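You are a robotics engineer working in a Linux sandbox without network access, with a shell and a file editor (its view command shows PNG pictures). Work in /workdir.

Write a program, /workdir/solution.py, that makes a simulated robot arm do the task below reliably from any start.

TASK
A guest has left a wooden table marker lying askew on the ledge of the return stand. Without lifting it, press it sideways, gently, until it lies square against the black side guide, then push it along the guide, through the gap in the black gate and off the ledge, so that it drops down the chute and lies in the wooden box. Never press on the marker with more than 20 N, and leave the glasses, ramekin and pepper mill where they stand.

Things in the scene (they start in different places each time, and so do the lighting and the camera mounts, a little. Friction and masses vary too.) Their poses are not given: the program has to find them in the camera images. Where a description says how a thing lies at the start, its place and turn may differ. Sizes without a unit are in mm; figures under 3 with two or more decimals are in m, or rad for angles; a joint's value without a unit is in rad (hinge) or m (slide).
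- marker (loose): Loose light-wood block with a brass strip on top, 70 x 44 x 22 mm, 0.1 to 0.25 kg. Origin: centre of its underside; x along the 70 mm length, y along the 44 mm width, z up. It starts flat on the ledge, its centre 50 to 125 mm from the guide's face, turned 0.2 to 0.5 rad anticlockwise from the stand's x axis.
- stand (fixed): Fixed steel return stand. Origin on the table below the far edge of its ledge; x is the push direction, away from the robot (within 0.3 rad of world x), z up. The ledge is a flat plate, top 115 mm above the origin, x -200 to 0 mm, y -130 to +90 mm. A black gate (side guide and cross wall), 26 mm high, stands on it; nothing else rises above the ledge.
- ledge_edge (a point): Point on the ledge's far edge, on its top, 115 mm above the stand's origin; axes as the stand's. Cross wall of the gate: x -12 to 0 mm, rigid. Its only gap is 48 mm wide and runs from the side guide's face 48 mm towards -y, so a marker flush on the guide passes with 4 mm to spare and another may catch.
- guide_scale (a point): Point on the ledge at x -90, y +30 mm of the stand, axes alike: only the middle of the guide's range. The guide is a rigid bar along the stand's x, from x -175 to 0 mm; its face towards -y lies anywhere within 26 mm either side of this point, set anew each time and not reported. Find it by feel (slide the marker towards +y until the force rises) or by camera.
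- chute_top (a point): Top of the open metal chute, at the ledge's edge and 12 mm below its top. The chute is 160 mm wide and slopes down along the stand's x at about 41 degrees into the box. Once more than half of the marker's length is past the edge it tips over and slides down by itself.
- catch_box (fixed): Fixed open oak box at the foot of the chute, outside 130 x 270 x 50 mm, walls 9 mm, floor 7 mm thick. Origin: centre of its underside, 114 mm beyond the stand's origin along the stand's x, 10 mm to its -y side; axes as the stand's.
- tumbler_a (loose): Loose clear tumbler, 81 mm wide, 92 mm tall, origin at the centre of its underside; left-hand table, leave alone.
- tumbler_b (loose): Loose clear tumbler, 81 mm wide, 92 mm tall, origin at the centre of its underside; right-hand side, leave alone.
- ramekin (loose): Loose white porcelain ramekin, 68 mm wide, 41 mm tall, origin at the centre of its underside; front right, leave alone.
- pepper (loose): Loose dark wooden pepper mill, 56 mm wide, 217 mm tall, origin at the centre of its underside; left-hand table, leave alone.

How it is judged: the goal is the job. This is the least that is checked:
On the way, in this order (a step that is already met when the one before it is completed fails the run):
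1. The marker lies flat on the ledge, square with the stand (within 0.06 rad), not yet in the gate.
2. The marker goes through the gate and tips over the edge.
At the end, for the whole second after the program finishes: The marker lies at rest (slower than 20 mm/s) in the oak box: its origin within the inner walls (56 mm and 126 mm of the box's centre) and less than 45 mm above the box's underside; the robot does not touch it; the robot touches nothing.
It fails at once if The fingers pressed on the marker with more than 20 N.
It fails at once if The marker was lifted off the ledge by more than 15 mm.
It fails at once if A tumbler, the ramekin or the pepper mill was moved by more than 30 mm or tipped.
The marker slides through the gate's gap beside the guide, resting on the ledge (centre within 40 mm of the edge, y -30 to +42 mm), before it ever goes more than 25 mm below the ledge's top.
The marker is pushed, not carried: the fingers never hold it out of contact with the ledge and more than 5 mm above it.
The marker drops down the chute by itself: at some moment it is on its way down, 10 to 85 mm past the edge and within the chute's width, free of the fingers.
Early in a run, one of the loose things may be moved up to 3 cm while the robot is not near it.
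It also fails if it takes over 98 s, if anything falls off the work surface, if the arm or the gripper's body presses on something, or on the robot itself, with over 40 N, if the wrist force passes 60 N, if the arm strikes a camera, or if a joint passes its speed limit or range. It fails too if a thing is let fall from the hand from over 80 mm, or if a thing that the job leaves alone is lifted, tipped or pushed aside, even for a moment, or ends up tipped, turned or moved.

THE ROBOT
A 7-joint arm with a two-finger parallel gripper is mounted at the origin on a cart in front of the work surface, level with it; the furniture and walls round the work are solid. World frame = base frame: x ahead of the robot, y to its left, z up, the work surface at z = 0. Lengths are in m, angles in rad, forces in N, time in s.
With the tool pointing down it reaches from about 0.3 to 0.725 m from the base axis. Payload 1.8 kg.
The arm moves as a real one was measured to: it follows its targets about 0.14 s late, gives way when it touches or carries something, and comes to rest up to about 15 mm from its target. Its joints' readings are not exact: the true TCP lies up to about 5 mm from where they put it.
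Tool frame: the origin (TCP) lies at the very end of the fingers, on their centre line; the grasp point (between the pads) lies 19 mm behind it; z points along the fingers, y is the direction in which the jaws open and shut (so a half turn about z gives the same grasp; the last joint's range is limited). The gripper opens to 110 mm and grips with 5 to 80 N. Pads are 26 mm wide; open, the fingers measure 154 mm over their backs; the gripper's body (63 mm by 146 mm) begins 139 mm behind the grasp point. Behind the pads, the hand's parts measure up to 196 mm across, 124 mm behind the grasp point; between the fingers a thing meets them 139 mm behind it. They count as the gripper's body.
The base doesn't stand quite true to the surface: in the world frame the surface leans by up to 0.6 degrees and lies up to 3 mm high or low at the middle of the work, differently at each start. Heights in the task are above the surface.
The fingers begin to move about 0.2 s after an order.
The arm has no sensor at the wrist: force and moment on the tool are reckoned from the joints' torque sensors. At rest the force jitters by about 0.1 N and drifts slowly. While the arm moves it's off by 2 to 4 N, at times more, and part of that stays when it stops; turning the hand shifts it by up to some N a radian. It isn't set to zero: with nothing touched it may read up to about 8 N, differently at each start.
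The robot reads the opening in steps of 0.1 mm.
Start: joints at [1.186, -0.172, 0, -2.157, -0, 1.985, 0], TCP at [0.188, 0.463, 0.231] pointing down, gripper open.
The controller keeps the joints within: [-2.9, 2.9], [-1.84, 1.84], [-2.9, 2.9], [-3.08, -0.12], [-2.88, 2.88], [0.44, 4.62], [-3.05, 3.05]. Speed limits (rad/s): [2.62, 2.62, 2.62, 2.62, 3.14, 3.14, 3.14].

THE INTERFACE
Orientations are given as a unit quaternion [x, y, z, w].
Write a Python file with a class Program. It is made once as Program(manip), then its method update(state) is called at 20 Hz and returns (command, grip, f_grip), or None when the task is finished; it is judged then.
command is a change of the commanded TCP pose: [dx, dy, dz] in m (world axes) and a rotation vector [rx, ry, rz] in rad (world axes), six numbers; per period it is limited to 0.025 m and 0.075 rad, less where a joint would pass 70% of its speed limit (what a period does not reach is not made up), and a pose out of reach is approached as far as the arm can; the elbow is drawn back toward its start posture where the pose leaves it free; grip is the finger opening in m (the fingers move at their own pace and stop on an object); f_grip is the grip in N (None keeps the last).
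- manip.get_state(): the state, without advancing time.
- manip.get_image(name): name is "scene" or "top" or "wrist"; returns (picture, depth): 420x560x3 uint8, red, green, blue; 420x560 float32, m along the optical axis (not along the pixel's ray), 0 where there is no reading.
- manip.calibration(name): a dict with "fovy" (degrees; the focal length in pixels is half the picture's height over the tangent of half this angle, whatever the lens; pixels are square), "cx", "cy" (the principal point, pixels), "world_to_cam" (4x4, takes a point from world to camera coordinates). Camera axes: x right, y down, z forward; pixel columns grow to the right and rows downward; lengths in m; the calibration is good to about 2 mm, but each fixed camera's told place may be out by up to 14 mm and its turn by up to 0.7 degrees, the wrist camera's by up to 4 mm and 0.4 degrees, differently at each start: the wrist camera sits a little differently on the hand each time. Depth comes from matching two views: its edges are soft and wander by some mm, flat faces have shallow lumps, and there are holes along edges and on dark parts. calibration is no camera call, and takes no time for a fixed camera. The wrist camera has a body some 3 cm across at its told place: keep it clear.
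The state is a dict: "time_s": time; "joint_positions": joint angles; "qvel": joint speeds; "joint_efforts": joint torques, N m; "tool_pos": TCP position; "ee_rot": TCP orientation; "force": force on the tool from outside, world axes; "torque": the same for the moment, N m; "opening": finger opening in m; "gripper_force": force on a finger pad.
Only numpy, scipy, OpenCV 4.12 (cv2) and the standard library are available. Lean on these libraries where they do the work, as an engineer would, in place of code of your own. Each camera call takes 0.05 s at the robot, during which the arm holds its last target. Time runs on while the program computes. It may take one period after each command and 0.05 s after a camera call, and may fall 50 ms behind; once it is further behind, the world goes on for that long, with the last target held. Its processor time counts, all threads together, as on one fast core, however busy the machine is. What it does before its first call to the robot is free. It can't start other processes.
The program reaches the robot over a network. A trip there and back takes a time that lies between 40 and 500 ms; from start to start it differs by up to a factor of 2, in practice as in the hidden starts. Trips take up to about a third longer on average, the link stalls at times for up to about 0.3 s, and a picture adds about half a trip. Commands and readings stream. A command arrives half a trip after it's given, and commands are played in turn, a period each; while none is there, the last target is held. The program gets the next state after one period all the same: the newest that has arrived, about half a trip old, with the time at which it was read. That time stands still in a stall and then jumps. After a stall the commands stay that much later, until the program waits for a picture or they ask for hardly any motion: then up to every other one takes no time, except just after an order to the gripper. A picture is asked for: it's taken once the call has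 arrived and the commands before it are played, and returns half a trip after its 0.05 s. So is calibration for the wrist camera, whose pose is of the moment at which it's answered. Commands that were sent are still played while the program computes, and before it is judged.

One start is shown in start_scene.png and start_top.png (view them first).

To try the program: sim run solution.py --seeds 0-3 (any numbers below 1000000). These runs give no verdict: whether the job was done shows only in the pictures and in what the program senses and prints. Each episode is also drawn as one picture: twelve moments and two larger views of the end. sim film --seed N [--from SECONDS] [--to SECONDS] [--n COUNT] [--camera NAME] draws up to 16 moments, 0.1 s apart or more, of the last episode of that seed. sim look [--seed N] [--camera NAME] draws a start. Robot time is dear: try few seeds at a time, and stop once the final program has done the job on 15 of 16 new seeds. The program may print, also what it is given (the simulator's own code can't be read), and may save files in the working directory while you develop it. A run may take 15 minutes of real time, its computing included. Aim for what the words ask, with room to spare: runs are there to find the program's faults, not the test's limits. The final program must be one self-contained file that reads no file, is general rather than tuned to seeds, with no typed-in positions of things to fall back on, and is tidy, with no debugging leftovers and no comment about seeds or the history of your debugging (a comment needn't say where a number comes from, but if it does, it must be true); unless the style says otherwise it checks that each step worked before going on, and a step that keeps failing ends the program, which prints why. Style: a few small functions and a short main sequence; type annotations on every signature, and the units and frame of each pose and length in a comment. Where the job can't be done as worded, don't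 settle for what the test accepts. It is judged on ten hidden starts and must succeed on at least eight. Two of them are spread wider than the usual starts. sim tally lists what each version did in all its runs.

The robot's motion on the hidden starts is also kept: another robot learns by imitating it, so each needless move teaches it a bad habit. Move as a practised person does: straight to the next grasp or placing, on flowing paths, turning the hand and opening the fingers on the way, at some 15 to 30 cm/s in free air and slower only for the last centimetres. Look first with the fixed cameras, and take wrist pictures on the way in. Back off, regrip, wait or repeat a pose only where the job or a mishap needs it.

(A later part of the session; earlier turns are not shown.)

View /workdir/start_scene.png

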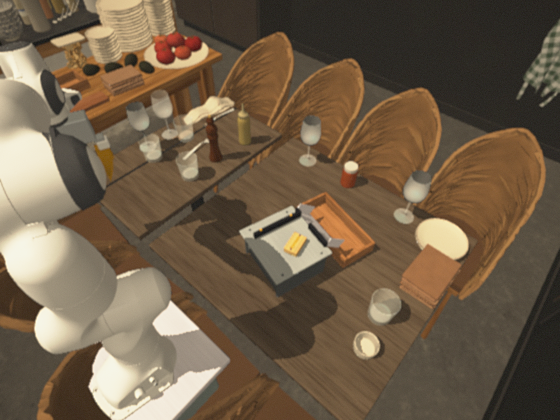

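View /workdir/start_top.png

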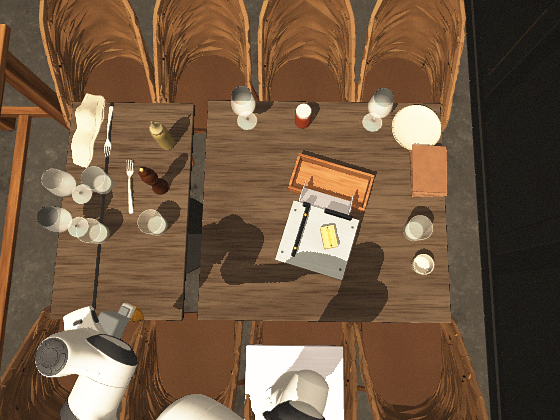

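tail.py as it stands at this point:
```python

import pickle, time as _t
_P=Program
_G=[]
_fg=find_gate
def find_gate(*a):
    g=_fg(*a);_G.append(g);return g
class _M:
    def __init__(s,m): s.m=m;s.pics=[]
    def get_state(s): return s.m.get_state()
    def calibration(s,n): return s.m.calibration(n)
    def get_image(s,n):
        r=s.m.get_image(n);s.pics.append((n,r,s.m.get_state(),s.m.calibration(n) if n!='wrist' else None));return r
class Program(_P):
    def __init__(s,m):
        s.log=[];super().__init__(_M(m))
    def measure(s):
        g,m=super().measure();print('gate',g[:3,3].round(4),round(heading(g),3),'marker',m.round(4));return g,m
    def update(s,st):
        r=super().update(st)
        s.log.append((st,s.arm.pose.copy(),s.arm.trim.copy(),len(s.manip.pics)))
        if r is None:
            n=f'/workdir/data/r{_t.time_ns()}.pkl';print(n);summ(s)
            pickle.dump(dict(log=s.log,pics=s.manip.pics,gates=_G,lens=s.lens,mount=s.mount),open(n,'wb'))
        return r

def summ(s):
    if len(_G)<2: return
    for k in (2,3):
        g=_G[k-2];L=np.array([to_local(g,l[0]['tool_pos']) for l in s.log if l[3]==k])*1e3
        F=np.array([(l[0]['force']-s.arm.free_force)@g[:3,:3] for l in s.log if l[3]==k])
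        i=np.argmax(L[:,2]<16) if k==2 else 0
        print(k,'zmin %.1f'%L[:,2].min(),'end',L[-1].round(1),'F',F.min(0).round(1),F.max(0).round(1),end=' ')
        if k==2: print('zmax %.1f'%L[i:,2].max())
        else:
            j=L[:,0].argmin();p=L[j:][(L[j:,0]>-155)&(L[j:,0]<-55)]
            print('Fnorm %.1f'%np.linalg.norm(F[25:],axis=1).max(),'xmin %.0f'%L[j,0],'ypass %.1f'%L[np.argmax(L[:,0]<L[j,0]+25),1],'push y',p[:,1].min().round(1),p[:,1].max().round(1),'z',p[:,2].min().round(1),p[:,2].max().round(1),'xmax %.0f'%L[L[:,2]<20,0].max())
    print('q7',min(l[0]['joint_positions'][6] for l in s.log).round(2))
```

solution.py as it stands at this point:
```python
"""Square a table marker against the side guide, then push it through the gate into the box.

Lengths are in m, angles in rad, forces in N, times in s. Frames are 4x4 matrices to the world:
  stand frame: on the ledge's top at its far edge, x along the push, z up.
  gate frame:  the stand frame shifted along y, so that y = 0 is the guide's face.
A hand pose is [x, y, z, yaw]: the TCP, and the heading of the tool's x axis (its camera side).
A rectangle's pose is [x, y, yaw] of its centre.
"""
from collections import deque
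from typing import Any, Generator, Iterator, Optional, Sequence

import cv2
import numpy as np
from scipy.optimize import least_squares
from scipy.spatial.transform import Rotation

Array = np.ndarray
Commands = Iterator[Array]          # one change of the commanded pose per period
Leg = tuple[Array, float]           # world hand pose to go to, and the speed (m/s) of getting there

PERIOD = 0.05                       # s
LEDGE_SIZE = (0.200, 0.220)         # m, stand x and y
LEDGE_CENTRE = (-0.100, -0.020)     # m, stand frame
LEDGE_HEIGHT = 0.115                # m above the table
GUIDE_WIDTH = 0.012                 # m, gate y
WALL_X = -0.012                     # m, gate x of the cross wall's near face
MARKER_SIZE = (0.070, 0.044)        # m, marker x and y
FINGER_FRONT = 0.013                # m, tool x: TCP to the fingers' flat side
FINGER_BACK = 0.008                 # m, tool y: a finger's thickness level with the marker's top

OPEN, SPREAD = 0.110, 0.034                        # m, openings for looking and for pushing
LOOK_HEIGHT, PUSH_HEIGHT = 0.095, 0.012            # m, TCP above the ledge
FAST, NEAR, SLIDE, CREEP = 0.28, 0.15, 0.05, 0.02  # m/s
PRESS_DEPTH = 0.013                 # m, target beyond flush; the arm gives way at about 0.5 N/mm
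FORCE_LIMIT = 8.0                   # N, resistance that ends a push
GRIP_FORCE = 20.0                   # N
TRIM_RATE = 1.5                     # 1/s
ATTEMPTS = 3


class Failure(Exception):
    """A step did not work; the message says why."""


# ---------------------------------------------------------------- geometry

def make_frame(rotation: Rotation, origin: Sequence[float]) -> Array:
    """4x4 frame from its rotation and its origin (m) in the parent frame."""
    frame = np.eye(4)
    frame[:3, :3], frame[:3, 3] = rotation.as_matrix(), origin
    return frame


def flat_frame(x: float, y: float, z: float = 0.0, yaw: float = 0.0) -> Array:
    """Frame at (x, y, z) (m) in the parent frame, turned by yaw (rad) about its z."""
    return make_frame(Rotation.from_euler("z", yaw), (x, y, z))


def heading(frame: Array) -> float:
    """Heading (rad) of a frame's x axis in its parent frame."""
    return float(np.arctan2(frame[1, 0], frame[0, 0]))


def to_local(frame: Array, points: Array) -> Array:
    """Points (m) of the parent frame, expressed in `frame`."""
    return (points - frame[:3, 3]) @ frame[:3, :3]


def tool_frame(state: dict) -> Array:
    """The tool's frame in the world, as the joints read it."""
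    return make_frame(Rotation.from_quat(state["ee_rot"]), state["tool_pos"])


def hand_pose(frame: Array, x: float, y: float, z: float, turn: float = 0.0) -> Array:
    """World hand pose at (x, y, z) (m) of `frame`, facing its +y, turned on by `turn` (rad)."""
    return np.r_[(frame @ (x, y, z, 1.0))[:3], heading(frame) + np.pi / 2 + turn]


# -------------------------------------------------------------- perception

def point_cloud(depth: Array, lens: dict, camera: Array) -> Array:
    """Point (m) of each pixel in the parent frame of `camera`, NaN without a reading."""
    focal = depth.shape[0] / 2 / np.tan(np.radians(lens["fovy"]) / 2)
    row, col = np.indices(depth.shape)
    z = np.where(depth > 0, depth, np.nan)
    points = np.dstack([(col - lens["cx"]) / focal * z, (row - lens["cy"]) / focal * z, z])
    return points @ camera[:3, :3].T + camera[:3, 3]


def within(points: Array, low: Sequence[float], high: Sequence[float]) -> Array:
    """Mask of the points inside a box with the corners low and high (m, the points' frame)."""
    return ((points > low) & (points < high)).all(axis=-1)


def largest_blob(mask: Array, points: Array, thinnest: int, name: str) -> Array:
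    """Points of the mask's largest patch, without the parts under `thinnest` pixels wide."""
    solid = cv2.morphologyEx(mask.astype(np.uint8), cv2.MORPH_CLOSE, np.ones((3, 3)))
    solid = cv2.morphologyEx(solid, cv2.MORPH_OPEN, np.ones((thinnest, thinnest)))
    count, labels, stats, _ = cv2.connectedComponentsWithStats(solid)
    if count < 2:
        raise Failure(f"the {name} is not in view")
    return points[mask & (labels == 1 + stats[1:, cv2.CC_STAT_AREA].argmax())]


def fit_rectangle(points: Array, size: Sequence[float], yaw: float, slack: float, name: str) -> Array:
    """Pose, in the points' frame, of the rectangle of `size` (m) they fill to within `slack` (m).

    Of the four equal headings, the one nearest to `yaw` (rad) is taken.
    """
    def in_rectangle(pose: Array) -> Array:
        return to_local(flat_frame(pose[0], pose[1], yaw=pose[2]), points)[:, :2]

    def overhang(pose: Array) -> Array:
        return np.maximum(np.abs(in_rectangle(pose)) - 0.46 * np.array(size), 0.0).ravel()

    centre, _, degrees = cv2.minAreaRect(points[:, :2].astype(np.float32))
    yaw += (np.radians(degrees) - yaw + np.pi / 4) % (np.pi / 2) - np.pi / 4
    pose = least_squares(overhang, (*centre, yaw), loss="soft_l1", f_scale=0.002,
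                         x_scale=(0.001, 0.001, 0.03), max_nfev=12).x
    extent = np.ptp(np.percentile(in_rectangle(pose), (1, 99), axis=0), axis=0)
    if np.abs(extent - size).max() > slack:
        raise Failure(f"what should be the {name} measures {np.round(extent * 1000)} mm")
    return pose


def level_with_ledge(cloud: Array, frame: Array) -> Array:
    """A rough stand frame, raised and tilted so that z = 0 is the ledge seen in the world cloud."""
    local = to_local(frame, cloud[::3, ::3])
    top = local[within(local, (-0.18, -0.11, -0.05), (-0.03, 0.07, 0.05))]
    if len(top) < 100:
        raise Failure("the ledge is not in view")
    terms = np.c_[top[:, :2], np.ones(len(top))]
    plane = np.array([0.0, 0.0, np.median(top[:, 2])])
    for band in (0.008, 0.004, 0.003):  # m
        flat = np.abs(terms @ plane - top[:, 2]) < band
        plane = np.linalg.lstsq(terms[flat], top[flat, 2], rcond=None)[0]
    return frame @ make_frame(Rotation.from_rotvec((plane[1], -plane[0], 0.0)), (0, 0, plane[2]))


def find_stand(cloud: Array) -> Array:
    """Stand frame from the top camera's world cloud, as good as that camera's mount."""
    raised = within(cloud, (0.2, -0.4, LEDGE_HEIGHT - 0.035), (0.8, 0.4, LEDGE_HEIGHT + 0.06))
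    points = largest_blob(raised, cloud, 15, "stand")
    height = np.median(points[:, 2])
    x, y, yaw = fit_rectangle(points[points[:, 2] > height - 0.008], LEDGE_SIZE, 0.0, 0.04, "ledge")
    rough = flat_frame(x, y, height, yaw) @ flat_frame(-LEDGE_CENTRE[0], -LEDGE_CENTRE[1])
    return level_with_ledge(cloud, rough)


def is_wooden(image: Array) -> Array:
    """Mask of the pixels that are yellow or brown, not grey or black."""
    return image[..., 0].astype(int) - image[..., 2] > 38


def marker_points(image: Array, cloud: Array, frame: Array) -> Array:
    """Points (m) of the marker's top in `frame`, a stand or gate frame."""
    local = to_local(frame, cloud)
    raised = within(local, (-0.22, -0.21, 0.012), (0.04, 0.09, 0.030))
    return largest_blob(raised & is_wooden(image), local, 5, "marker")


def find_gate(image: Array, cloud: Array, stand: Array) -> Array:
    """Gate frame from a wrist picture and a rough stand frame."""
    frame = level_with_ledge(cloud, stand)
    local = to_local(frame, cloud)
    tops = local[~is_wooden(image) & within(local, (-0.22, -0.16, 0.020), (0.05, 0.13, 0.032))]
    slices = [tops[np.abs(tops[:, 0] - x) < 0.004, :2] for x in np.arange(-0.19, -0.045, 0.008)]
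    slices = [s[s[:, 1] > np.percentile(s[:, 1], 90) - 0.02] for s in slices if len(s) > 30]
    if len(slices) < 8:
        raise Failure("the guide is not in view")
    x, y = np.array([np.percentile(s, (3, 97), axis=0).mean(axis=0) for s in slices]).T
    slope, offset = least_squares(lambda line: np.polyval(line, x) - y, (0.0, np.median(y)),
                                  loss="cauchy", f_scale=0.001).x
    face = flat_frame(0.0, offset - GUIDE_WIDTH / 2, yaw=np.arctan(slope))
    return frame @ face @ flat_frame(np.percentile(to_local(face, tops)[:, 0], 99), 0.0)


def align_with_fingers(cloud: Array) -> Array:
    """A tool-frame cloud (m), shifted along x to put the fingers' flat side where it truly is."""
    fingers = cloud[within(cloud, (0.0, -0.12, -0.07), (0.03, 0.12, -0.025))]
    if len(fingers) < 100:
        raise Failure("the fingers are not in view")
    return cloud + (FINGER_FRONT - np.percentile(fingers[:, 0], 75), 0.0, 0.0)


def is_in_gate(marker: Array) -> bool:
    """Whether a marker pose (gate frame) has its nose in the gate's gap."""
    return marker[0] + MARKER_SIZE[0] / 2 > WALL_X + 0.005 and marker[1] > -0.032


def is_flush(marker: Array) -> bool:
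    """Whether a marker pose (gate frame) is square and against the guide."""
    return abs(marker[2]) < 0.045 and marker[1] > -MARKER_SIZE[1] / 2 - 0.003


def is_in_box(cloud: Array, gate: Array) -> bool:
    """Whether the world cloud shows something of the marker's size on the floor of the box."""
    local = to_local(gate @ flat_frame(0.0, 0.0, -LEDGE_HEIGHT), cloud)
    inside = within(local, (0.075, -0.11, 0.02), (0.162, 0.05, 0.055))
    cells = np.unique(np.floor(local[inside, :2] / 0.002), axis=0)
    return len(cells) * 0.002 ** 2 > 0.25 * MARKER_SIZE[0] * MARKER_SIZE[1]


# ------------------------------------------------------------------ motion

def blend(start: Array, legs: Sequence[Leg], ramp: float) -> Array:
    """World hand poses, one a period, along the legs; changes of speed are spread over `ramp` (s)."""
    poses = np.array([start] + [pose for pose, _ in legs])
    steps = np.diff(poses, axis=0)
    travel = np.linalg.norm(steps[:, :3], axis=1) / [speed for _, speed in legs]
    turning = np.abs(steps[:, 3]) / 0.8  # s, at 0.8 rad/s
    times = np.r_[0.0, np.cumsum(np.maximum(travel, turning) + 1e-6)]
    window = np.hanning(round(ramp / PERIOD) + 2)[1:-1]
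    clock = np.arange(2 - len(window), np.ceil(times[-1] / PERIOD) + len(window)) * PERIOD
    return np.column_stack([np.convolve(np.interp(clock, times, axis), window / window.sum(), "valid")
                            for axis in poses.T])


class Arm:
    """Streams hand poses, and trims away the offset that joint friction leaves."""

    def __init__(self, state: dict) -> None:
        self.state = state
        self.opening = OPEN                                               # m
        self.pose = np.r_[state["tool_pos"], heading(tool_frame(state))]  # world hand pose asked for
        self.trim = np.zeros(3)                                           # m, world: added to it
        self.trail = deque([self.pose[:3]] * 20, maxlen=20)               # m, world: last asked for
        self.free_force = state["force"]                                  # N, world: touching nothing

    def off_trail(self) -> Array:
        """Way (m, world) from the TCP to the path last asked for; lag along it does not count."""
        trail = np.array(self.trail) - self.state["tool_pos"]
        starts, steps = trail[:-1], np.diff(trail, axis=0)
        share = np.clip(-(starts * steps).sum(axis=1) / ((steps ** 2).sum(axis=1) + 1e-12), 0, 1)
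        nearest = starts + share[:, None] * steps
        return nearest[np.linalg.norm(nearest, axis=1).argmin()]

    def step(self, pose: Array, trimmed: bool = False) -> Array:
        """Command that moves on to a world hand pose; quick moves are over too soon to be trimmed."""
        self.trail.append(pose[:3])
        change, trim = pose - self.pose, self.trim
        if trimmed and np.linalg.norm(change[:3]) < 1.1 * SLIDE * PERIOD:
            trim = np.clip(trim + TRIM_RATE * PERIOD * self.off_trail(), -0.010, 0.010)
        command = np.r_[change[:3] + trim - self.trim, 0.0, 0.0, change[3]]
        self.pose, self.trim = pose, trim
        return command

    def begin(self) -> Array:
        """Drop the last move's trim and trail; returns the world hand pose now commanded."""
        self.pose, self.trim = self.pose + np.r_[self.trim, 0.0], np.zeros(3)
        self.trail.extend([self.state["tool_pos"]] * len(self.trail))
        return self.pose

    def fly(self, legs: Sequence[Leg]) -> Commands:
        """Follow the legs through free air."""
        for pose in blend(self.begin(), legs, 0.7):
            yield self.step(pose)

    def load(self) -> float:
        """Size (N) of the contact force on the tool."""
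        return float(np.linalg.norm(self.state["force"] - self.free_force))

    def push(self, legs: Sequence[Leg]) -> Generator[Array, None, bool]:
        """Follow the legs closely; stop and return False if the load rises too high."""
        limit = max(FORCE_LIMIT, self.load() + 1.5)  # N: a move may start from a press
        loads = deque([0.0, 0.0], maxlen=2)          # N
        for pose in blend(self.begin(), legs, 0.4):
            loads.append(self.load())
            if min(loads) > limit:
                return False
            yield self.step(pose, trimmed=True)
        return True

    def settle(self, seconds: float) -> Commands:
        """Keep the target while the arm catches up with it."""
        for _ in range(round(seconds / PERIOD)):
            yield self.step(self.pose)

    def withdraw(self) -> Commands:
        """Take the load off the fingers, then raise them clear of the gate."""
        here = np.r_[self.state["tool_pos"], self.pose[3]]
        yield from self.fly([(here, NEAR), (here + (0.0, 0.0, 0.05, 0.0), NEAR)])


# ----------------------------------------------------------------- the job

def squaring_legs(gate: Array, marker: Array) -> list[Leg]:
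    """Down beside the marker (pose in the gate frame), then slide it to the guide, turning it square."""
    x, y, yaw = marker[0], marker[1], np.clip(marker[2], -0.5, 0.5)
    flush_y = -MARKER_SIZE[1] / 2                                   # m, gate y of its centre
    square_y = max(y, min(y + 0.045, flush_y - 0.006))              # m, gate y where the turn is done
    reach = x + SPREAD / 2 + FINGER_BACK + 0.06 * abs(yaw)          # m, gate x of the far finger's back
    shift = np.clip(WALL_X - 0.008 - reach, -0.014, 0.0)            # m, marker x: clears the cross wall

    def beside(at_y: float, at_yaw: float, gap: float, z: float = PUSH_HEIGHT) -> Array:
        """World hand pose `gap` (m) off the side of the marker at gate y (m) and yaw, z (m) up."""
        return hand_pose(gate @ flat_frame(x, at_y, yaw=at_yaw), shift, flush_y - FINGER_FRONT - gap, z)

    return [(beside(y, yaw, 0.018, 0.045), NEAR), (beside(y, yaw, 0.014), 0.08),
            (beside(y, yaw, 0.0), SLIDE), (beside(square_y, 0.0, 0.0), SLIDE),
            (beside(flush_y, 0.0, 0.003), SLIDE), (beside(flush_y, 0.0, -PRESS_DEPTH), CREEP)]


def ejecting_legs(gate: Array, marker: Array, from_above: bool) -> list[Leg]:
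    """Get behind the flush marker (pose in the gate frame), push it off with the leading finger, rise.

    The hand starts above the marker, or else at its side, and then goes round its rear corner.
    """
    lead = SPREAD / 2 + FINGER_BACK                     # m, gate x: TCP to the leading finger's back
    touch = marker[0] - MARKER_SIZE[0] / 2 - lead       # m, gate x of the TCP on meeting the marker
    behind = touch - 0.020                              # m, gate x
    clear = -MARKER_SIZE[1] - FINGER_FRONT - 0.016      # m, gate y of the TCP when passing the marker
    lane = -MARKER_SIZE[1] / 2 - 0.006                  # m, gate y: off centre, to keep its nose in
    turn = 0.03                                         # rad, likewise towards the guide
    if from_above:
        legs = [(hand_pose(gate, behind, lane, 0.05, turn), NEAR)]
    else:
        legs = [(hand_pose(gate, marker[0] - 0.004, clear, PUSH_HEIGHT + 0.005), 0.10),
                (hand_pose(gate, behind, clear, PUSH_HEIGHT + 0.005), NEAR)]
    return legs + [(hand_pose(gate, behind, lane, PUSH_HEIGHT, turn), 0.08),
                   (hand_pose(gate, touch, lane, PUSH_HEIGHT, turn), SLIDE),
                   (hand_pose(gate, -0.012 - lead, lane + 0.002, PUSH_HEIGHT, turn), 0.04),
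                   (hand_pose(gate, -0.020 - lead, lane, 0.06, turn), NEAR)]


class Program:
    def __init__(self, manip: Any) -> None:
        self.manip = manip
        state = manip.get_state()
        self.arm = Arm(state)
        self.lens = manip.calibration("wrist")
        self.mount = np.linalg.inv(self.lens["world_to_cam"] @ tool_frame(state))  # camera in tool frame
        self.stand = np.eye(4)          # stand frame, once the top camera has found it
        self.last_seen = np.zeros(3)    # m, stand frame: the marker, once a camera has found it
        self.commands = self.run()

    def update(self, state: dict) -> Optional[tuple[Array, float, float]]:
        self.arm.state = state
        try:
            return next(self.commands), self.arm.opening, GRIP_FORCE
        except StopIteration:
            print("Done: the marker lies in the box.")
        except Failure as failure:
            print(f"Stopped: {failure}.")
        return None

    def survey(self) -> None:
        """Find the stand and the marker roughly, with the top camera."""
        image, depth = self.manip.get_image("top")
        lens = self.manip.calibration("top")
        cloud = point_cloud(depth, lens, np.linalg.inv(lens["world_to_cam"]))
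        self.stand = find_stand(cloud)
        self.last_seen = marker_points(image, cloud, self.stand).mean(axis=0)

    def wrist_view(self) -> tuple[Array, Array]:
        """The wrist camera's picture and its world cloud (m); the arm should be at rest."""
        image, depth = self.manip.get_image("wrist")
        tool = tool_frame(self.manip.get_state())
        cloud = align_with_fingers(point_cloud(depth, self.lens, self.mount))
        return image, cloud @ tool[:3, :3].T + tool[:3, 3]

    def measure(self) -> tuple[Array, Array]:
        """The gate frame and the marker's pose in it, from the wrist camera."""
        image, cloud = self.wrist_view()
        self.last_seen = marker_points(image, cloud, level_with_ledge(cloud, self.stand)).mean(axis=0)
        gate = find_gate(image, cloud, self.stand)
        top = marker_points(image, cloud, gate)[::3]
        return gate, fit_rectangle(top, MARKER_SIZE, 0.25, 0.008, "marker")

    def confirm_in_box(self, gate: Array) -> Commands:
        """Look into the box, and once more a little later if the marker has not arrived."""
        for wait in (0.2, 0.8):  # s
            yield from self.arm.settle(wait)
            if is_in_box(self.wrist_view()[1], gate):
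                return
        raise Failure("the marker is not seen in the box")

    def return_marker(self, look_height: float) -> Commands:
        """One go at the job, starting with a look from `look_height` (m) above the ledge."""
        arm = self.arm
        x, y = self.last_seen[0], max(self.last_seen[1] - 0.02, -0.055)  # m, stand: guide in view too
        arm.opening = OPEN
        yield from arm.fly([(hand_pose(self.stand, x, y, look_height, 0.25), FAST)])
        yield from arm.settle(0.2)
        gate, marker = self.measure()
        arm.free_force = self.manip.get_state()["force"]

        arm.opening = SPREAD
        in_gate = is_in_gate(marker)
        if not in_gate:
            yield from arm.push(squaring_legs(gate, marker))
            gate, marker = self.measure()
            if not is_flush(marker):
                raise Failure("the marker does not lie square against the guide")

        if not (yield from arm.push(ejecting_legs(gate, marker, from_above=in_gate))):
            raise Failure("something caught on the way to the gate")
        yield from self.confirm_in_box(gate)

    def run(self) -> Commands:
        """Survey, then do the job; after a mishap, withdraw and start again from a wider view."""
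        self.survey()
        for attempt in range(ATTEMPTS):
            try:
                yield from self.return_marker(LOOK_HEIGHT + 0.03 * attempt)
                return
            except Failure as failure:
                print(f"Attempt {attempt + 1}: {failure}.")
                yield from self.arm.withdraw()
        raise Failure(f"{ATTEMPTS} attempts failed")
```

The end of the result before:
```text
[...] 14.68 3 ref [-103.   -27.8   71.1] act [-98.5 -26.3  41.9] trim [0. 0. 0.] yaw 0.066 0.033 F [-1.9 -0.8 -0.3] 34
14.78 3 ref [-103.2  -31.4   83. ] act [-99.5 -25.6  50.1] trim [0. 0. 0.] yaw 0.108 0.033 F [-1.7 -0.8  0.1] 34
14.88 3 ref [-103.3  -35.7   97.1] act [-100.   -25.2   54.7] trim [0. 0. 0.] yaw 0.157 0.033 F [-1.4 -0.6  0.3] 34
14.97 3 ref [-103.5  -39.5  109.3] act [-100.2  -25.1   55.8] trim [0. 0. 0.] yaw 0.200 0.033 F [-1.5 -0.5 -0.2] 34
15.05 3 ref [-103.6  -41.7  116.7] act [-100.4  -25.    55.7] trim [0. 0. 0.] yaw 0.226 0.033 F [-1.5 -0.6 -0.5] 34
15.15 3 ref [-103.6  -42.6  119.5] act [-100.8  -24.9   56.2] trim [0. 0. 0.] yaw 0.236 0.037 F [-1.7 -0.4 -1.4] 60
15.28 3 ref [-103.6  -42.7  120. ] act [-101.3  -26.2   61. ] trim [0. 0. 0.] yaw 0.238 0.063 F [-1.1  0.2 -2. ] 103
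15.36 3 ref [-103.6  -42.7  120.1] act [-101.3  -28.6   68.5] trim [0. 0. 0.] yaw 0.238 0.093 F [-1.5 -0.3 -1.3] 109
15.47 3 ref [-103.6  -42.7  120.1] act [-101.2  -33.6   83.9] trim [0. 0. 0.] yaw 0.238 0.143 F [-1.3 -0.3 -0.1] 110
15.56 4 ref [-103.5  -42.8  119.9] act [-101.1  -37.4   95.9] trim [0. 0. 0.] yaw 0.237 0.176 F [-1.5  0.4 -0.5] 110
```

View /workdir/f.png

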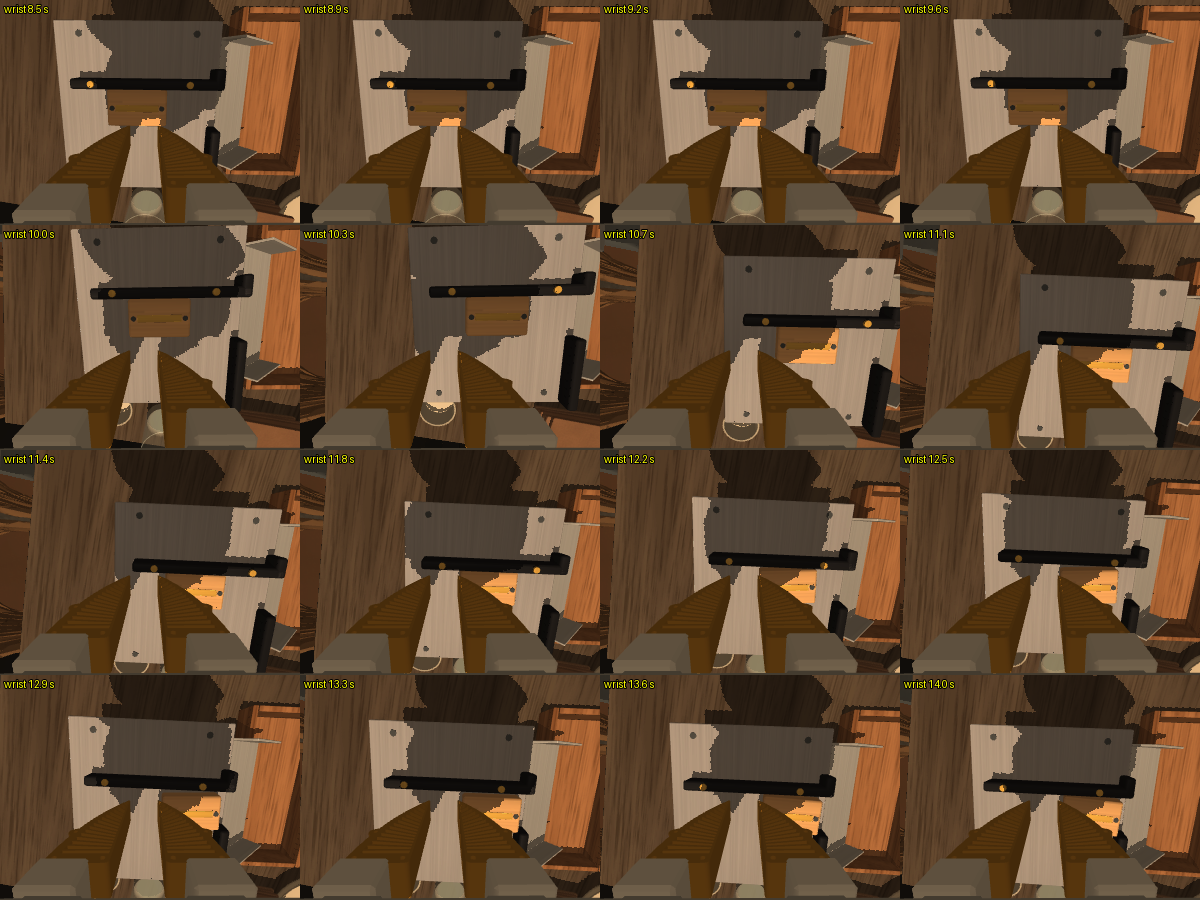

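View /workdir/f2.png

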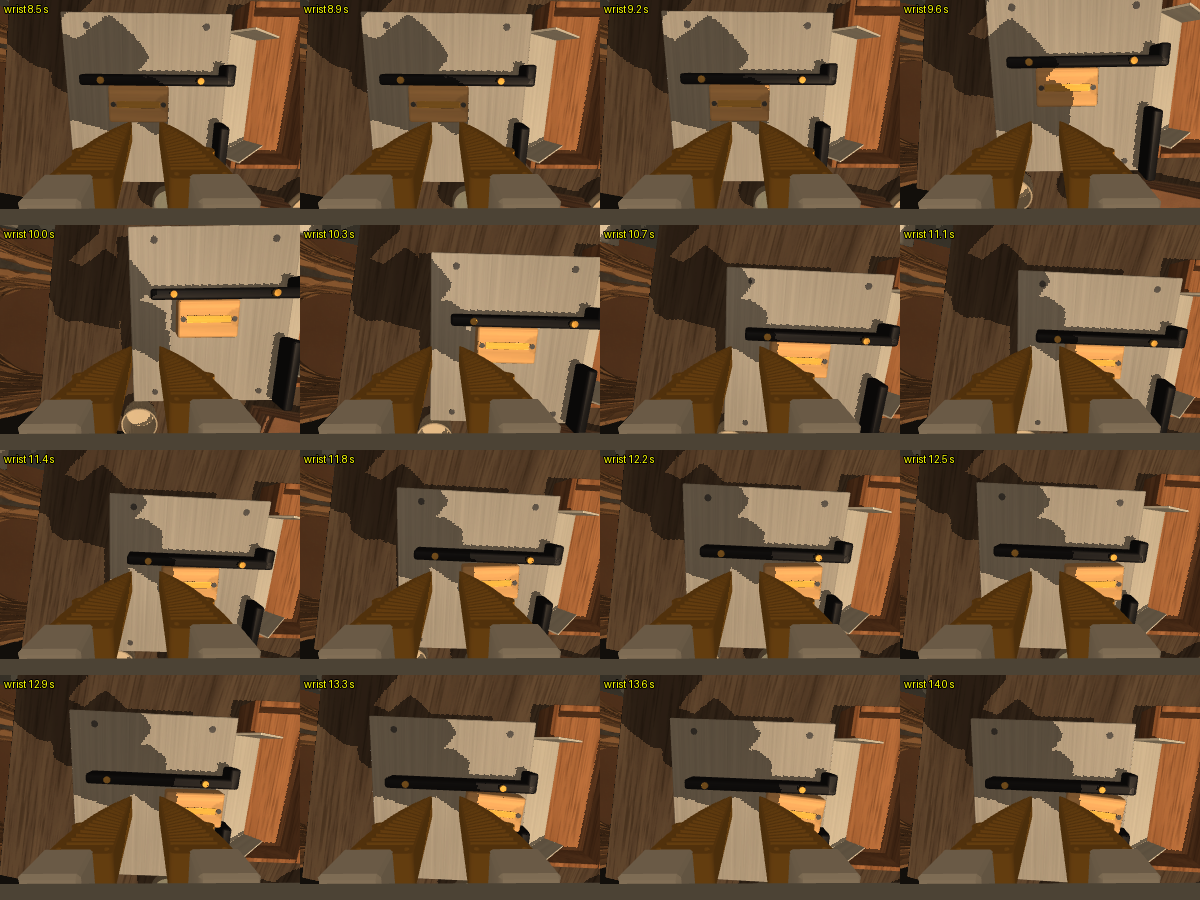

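```bash
cd /workdir; python - <<'E'
s=open('solution.py').read()
def rep(a,b):
    global s
    assert s.count(a)==1,a
    s=s.replace(a,b)
rep('PRESS_DEPTH = 0.013','PRESS_DEPTH = 0.011')
rep('TRIM_RATE = 1.5                     # 1/s\n','TRIM_RATE = 1.0                     # 1/s\nMAX_TWIST = 2.8                     # rad, hand yaw beyond its bearing from the base: joint 7 in range\n')
rep('trims away the offset that joint friction leaves','trims away the error in height that joint friction leaves')
rep('self.trim = np.zeros(3)                                           # m, world: added to it','self.trim = 0.0                                                   # m, added to its z')
rep('''            trim = np.clip(trim + TRIM_RATE * PERIOD * self.off_trail(), -0.010, 0.010)
        command = np.r_[change[:3] + trim - self.trim, 0.0, 0.0, change[3]]
''','''            trim = np.clip(trim + TRIM_RATE * PERIOD * self.off_trail()[2], -0.006, 0.006)
        command = np.r_[change[:2], change[2] + trim - self.trim, 0.0, 0.0, change[3]]
''')
rep('self.pose + np.r_[self.trim, 0.0], np.zeros(3)','self.pose + (0.0, 0.0, self.trim, 0.0), 0.0')
rep('''    def fly(self, legs: Sequence[Leg]) -> Commands:
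        """Follow the legs through free air."""
        for pose in blend(self.begin(), legs, 0.7):''','''    def fly(self, legs: Sequence[Leg], ramp: float = 0.7) -> Commands:
        """Follow the legs through free air, changing speed over `ramp` (s)."""
        for pose in blend(self.begin(), legs, ramp):''')
rep('''self.fly([(here, NEAR), (here + (0.0, 0.0, 0.05, 0.0), NEAR)])''','''self.fly([(here, FAST), (here + (0.0, 0.0, 0.05, 0.0), NEAR)], ramp=0.1)''')
rep('''    x, y, yaw = marker[0], marker[1], np.clip(marker[2], -0.5, 0.5)
''','''    x, y = marker[:2]                                               # m, gate frame
    side = hand_pose(gate, x, y - 0.05, 0.0)                        # world hand pose, roughly
    yaw = min(marker[2], MAX_TWIST + np.arctan2(side[1], side[0]) - side[3])
''')
a=s.index('    The hand starts above');b=s.index('class Program')
s=s[:a]+'''    The hand starts above the marker, or else at its side, and then goes round its rear corner.
    Pushing off centre keeps the nose on the guide, and closing in on the guide keeps the tail there.
    """
    lead = SPREAD / 2 + FINGER_BACK                     # m, gate x: TCP to the leading finger's back
    touch = marker[0] - MARKER_SIZE[0] / 2 - lead       # m, gate x of the TCP on meeting the marker
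    behind, end = touch - 0.020, WALL_X - lead          # m, gate x of the TCP before and after the push
    halfway = (touch + end) / 2                         # m, gate x
    clear = -MARKER_SIZE[1] - FINGER_FRONT - 0.016      # m, gate y of the TCP when passing the marker
    outer, inner = -0.037, -0.029                       # m, gate y of the TCP early and late in the push
    turn = 0.03                                         # rad, towards the guide
    if from_above:
        legs = [(hand_pose(gate, behind, outer, 0.05, turn), NEAR)]
    else:
        legs = [(hand_pose(gate, marker[0] - 0.004, clear, PUSH_HEIGHT + 0.005), 0.10),
                (hand_pose(gate, behind, clear, PUSH_HEIGHT + 0.005), NEAR)]
    return legs + [(hand_pose(gate, behind, outer - 0.002, PUSH_HEIGHT + 0.002, turn), 0.08),
                   (hand_pose(gate, touch, outer, PUSH_HEIGHT, turn), SLIDE),
                   (hand_pose(gate, halfway, inner, PUSH_HEIGHT, turn), 0.04),
                   (hand_pose(gate, end, inner + 0.001, PUSH_HEIGHT, turn), 0.04),
                   (hand_pose(gate, end - 0.008, inner, 0.06, turn), NEAR)]


'''+s[b:]
open('solution.py','w').write(s)
t=open('tail.py').read()
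t=t.replace('s.arm.trim.copy()','np.r_[0,0,s.arm.trim]')
t=t.replace("    print('q7'","            print('  y along',np.interp([-160,-150,-135,-120,-105,-90,-70,-55],np.maximum.accumulate(L[j:,0]),L[j:,1]).round(1))\n    print('q7'")
open('tail.py','w').write(t)
E
cat solution.py tail.py > dev.py; for s in 212 215 115 0 1 209; do sim run dev.py --seeds $s | grep -v -e drawn -e printed -e pkl -e '1 run' & done; wait
```

```text
seed 1: ran (15.03 s, 0.25 s of it while the program computed)
  peaks (forces smoothed over 0.04 s; joint_speed as a share of its limit): {'wrist_N': 4.37, 'joint_speed': 0.35}
    gate [0.5634 0.1503 0.1161] 0.27 marker [-0.0978 -0.0778  0.3369]
    gate [0.564  0.1501 0.1158] 0.269 marker [-0.0979 -0.0228  0.0002]
    Done: the marker lies in the box.
    2 zmin 6.5 end [-93.2 -58.2  10.4] F [-1.4 -4.6 -0.4] [0.8 2.2 2.2] zmax 14.9
    3 zmin 9.7 end [-41.  -33.3  37.7] F [-2.9 -6.1 -0.7] [1.2 0.2 2.7] Fnorm 4.4 xmin -175 ypass -71.1 push y -38.6 -34.0 z 12.0 14.3 xmax -44
      y along [-39.4 -38.3 -37.5 -35.7 -34.3 -34.1 -34.  -34. ]
    q7 -2.13
seed 215: ran (16.04 s, 0.12 s of it while the program computed)
  peaks (forces smoothed over 0.04 s; joint_speed as a share of its limit): {'wrist_N': 3.54, 'joint_speed': 0.37}
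    gate [ 0.5834 -0.1956  0.1157] 0.213 marker [-0.1009 -0.0625  0.4389]
    gate [ 0.5837 -0.195   0.1152] 0.211 marker [-0.103  -0.0224 -0.0067]
    Done: the marker lies in the box.
    2 zmin 4.9 end [-94.9 -56.6  11.3] F [-1.5 -2.6 -1.7] [1.1 0.7 1.1] zmax 14.8
    3 zmin 9.1 end [-43.9 -26.5  18.7] F [-1.7 -3.5 -2.4] [2.4 1.5 1.5] Fnorm 2.2 xmin -178 ypass -78.5 push y -28.0 -25.4 z 11.9 15.7 xmax -44
      y along [-29.6 -27.2 -26.7 -26.4 -25.5 -25.7 -26.4 -26.7]
    q7 -2.84
seed 209: ran (15.93 s, 0.17 s of it while the program computed)
  peaks (forces smoothed over 0.04 s; joint_speed as a share of its limit): {'wrist_N': 4.42, 'joint_speed': 0.25}
    gate [0.6029 0.0653 0.1194] -0.293 marker [-0.1075 -0.1036  0.3374]
    gate [0.603  0.0645 0.1188] -0.293 marker [-0.1127 -0.0227  0.017 ]
    Done: the marker lies in the box.
    2 zmin 9.4 end [-113.5  -58.9    9.4] F [-1.1 -2.7 -0.7] [1.8 1.4 2.4] zmax 15.5
    3 zmin 8.8 end [-40.4 -28.1  46.7] F [-1.  -4.7 -0.9] [3.  1.2 2. ] Fnorm 2.4 xmin -191 ypass -69.5 push y -37.0 -29.3 z 11.5 12.5 xmax -44
      y along [-38.1 -35.8 -32.6 -30.8 -29.5 -29.4 -29.3 -29.4]
    q7 -1.63
seed 0: ran (16.12 s, 0.17 s of it while the program computed)
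  peaks (forces smoothed over 0.04 s; joint_speed as a share of its limit): {'wrist_N': 4.92, 'joint_speed': 0.26}
    gate [0.6508 0.0584 0.12  ] -0.287 marker [-0.0833 -0.1176  0.2521]
    gate [0.6507 0.0578 0.1194] -0.289 marker [-0.0884 -0.0223  0.0008]
    Done: the marker lies in the box.
    2 zmin 10.4 end [-88.8 -58.1  12. ] F [-0.1 -2.8 -0.6] [3.  1.7 1.7] zmax 13.7
    3 zmin 8.8 end [-42.  -25.4  39.3] F [-1.2 -4.5 -0.9] [4.7 1.4 2. ] Fnorm 3.7 xmin -168 ypass -67.4 push y -38.3 -27.1 z 11.7 13.7 xmax -45
      y along [-40.  -37.4 -34.3 -30.9 -28.  -27.2 -27.1 -27.1]
    q7 -1.68
seed 212: ran (16.29 s, 0.17 s of it while the program computed)
  peaks (forces smoothed over 0.04 s; joint_speed as a share of its limit): {'wrist_N': 3.55, 'joint_speed': 0.37}
    gate [ 0.6079 -0.1886  0.121 ] 0.174 marker [-0.0909 -0.0675  0.442 ]
    gate [ 0.6062 -0.1885  0.1203] 0.17 marker [-0.0924 -0.0222 -0.0011]
    Done: the marker lies in the box.
    2 zmin 5.1 end [-84.7 -56.6  11.1] F [-1.6 -3.5 -0.1] [0.9 2.2 2.1] zmax 15.4
    3 zmin 9.1 end [-41.3 -25.9  28.2] F [-2.3 -4.9 -1.3] [1.8 1.1 2.6] Fnorm 3.4 xmin -167 ypass -78.1 push y -30.7 -24.1 z 9.8 15.8 xmax -43
      y along [-35.5 -28.6 -26.9 -26.1 -25.1 -24.2 -24.5 -24.8]
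    q7 -2.78
seed 115: ran (15.2 s, 0.11 s of it while the program computed)
  peaks (forces smoothed over 0.04 s; joint_speed as a share of its limit): {'wrist_N': 5.23, 'joint_speed': 0.33}
    gate [ 0.5865 -0.0439  0.1116] 0.193 marker [-0.0941 -0.0747  0.4025]
    gate [ 0.5876 -0.0449  0.1111] 0.191 marker [-0.096  -0.0225 -0.0073]
    Done: the marker lies in the box.
    2 zmin 5.1 end [-88.4 -58.6  10.8] F [-0.5 -3.2 -1.7] [1.8 3.  0.9] zmax 13.8
    3 zmin 9.0 end [-41.7 -32.4  42.6] F [-2.4 -3.9 -1.6] [2.7 2.3 1.7] Fnorm 3.0 xmin -171 ypass -74.8 push y -32.1 -29.7 z 11.7 14.9 xmax -45
      y along [-32.6 -31.8 -31.9 -30.7 -29.8 -29.9 -30.6 -30.8]
    q7 -2.51
```

```bash
cd /workdir; python - <<'E'
s=open('solution.py').read()
s=s.replace('''
    def beside(at_y: float, at_yaw: float, gap: float, z: float = PUSH_HEIGHT)''','''    low = PUSH_HEIGHT + 0.002                                       # m, gate z: the hand sags in turning

    def beside(at_y: float, at_yaw: float, gap: float, z: float = low)''')
open('solution.py','w').write(s)
E
sim run solution.py --seeds 300-307 | grep -v -e drawn -e printed;  sim run solution.py --seeds 308-315 | grep -v -e drawn -e printed; python - <<'E'
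import cv2,glob,numpy as np
ims=[]
for s in range(300,316):
    f=sorted(glob.glob(f'pics/film_*_{s}.png'))[-1];im=cv2.imread(f)[675:,:600]
    ims.append(cv2.resize(im,None,fx=.65,fy=.65,interpolation=cv2.INTER_AREA))
cv2.imwrite('o.png',np.vstack([np.hstack(ims[i:i+4]) for i in range(0,16,4)]))
E
sim tally | tail -1
```

View /workdir/o.png

```text
seed 300: ran (15.41 s, 0.17 s of it while the program computed)
  peaks (forces smoothed over 0.04 s; joint_speed as a share of its limit): {'wrist_N': 4.75, 'joint_speed': 0.28}
    Done: the marker lies in the box.
seed 301: ran (15.07 s, 0.28 s of it while the program computed)
  peaks (forces smoothed over 0.04 s; joint_speed as a share of its limit): {'wrist_N': 3.62, 'joint_speed': 0.38}
    Attempt 1: what should be the marker measures [68. 56.] mm.
    Attempt 2: the guide is not in view.
    Attempt 3: the guide is not in view.
    Stopped: 3 attempts failed.
seed 302: ran (15.36 s, 0.17 s of it while the program computed)
  peaks (forces smoothed over 0.04 s; joint_speed as a share of its limit): {'wrist_N': 4.56, 'joint_speed': 0.3}
    Done: the marker lies in the box.
seed 303: ran (14.84 s, 0.21 s of it while the program computed)
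  peaks (forces smoothed over 0.04 s; joint_speed as a share of its limit): {'wrist_N': 5.38, 'joint_speed': 0.27}
    Done: the marker lies in the box.
seed 304: ran (22.42 s, 0.21 s of it while the program computed)
  peaks (forces smoothed over 0.04 s; joint_speed as a share of its limit): {'wrist_N': 5.71, 'joint_speed': 0.3}
    Attempt 1: something caught on the way to the gate.
    Done: the marker lies in the box.
seed 305: ran (15.77 s, 0.12 s of it while the program computed)
  peaks (forces smoothed over 0.04 s; joint_speed as a share of its limit): {'wrist_N': 4.74, 'joint_speed': 0.3}
    Done: the marker lies in the box.
seed 306: ran (16.49 s, 0.12 s of it while the program computed)
  peaks (forces smoothed over 0.04 s; joint_speed as a share of its limit): {'wrist_N': 5.54, 'joint_speed': 0.32}
    Done: the marker lies in the box.
seed 307: ran (15.47 s, 0.12 s of it while the program computed)
  peaks (forces smoothed over 0.04 s; joint_speed as a share of its limit): {'wrist_N': 5.68, 'joint_speed': 0.32}
    Done: the marker lies in the box.
8 run
seed 308: ran (15.32 s, 0.18 s of it while the program computed)
  peaks (forces smoothed over 0.04 s; joint_speed as a share of its limit): {'wrist_N': 4.1, 'joint_speed': 0.3}
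    Done: the marker lies in the box.
seed 309: ran (15.05 s, 0.17 s of it while the program computed)
  peaks (forces smoothed over 0.04 s; joint_speed as a share of its limit): {'wrist_N': 4.75, 'joint_speed': 0.32}
    Done: the marker lies in the box.
seed 310: ran (15.45 s, 0.17 s of it while the program computed)
  peaks (forces smoothed over 0.04 s; joint_speed as a share of its limit): {'wrist_N': 3.7, 'joint_speed': 0.31}
    Done: the marker lies in the box.
seed 311: ran (16.52 s, 0.18 s of it while the program computed)
  peaks (forces smoothed over 0.04 s; joint_speed as a share of its limit): {'wrist_N': 4.99, 'joint_speed': 0.32}
    Done: the marker lies in the box.
seed 312: ran (15.49 s, 0.12 s of it while the program computed)
  peaks (forces smoothed over 0.04 s; joint_speed as a share of its limit): {'wrist_N': 4.92, 'joint_speed': 0.26}
    Done: the marker lies in the box.
seed 313: ran (15.35 s, 0.11 s of it while the program computed)
  peaks (forces smoothed over 0.04 s; joint_speed as a share of its limit): {'wrist_N': 5.55, 'joint_speed': 0.3}
    Done: the marker lies in the box.
seed 314: ran (14.67 s, 0.12 s of it while the program computed)
  peaks (forces smoothed over 0.04 s; joint_speed as a share of its limit): {'wrist_N': 4.73, 'joint_speed': 0.3}
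    Done: the marker lies in the box.
seed 315: ran (14.76 s, 0.16 s of it while the program computed)
  peaks (forces smoothed over 0.04 s; joint_speed as a share of its limit): {'wrist_N': 4.5, 'joint_speed': 0.32}
    Done: the marker lies in the box.
8 run
version 16, solution.py as it stands: 16 runs, on seeds 300-315; peak wrist force 6 N, highest fall 27 mm, largest shift of a thing to be left alone 0 mm
```

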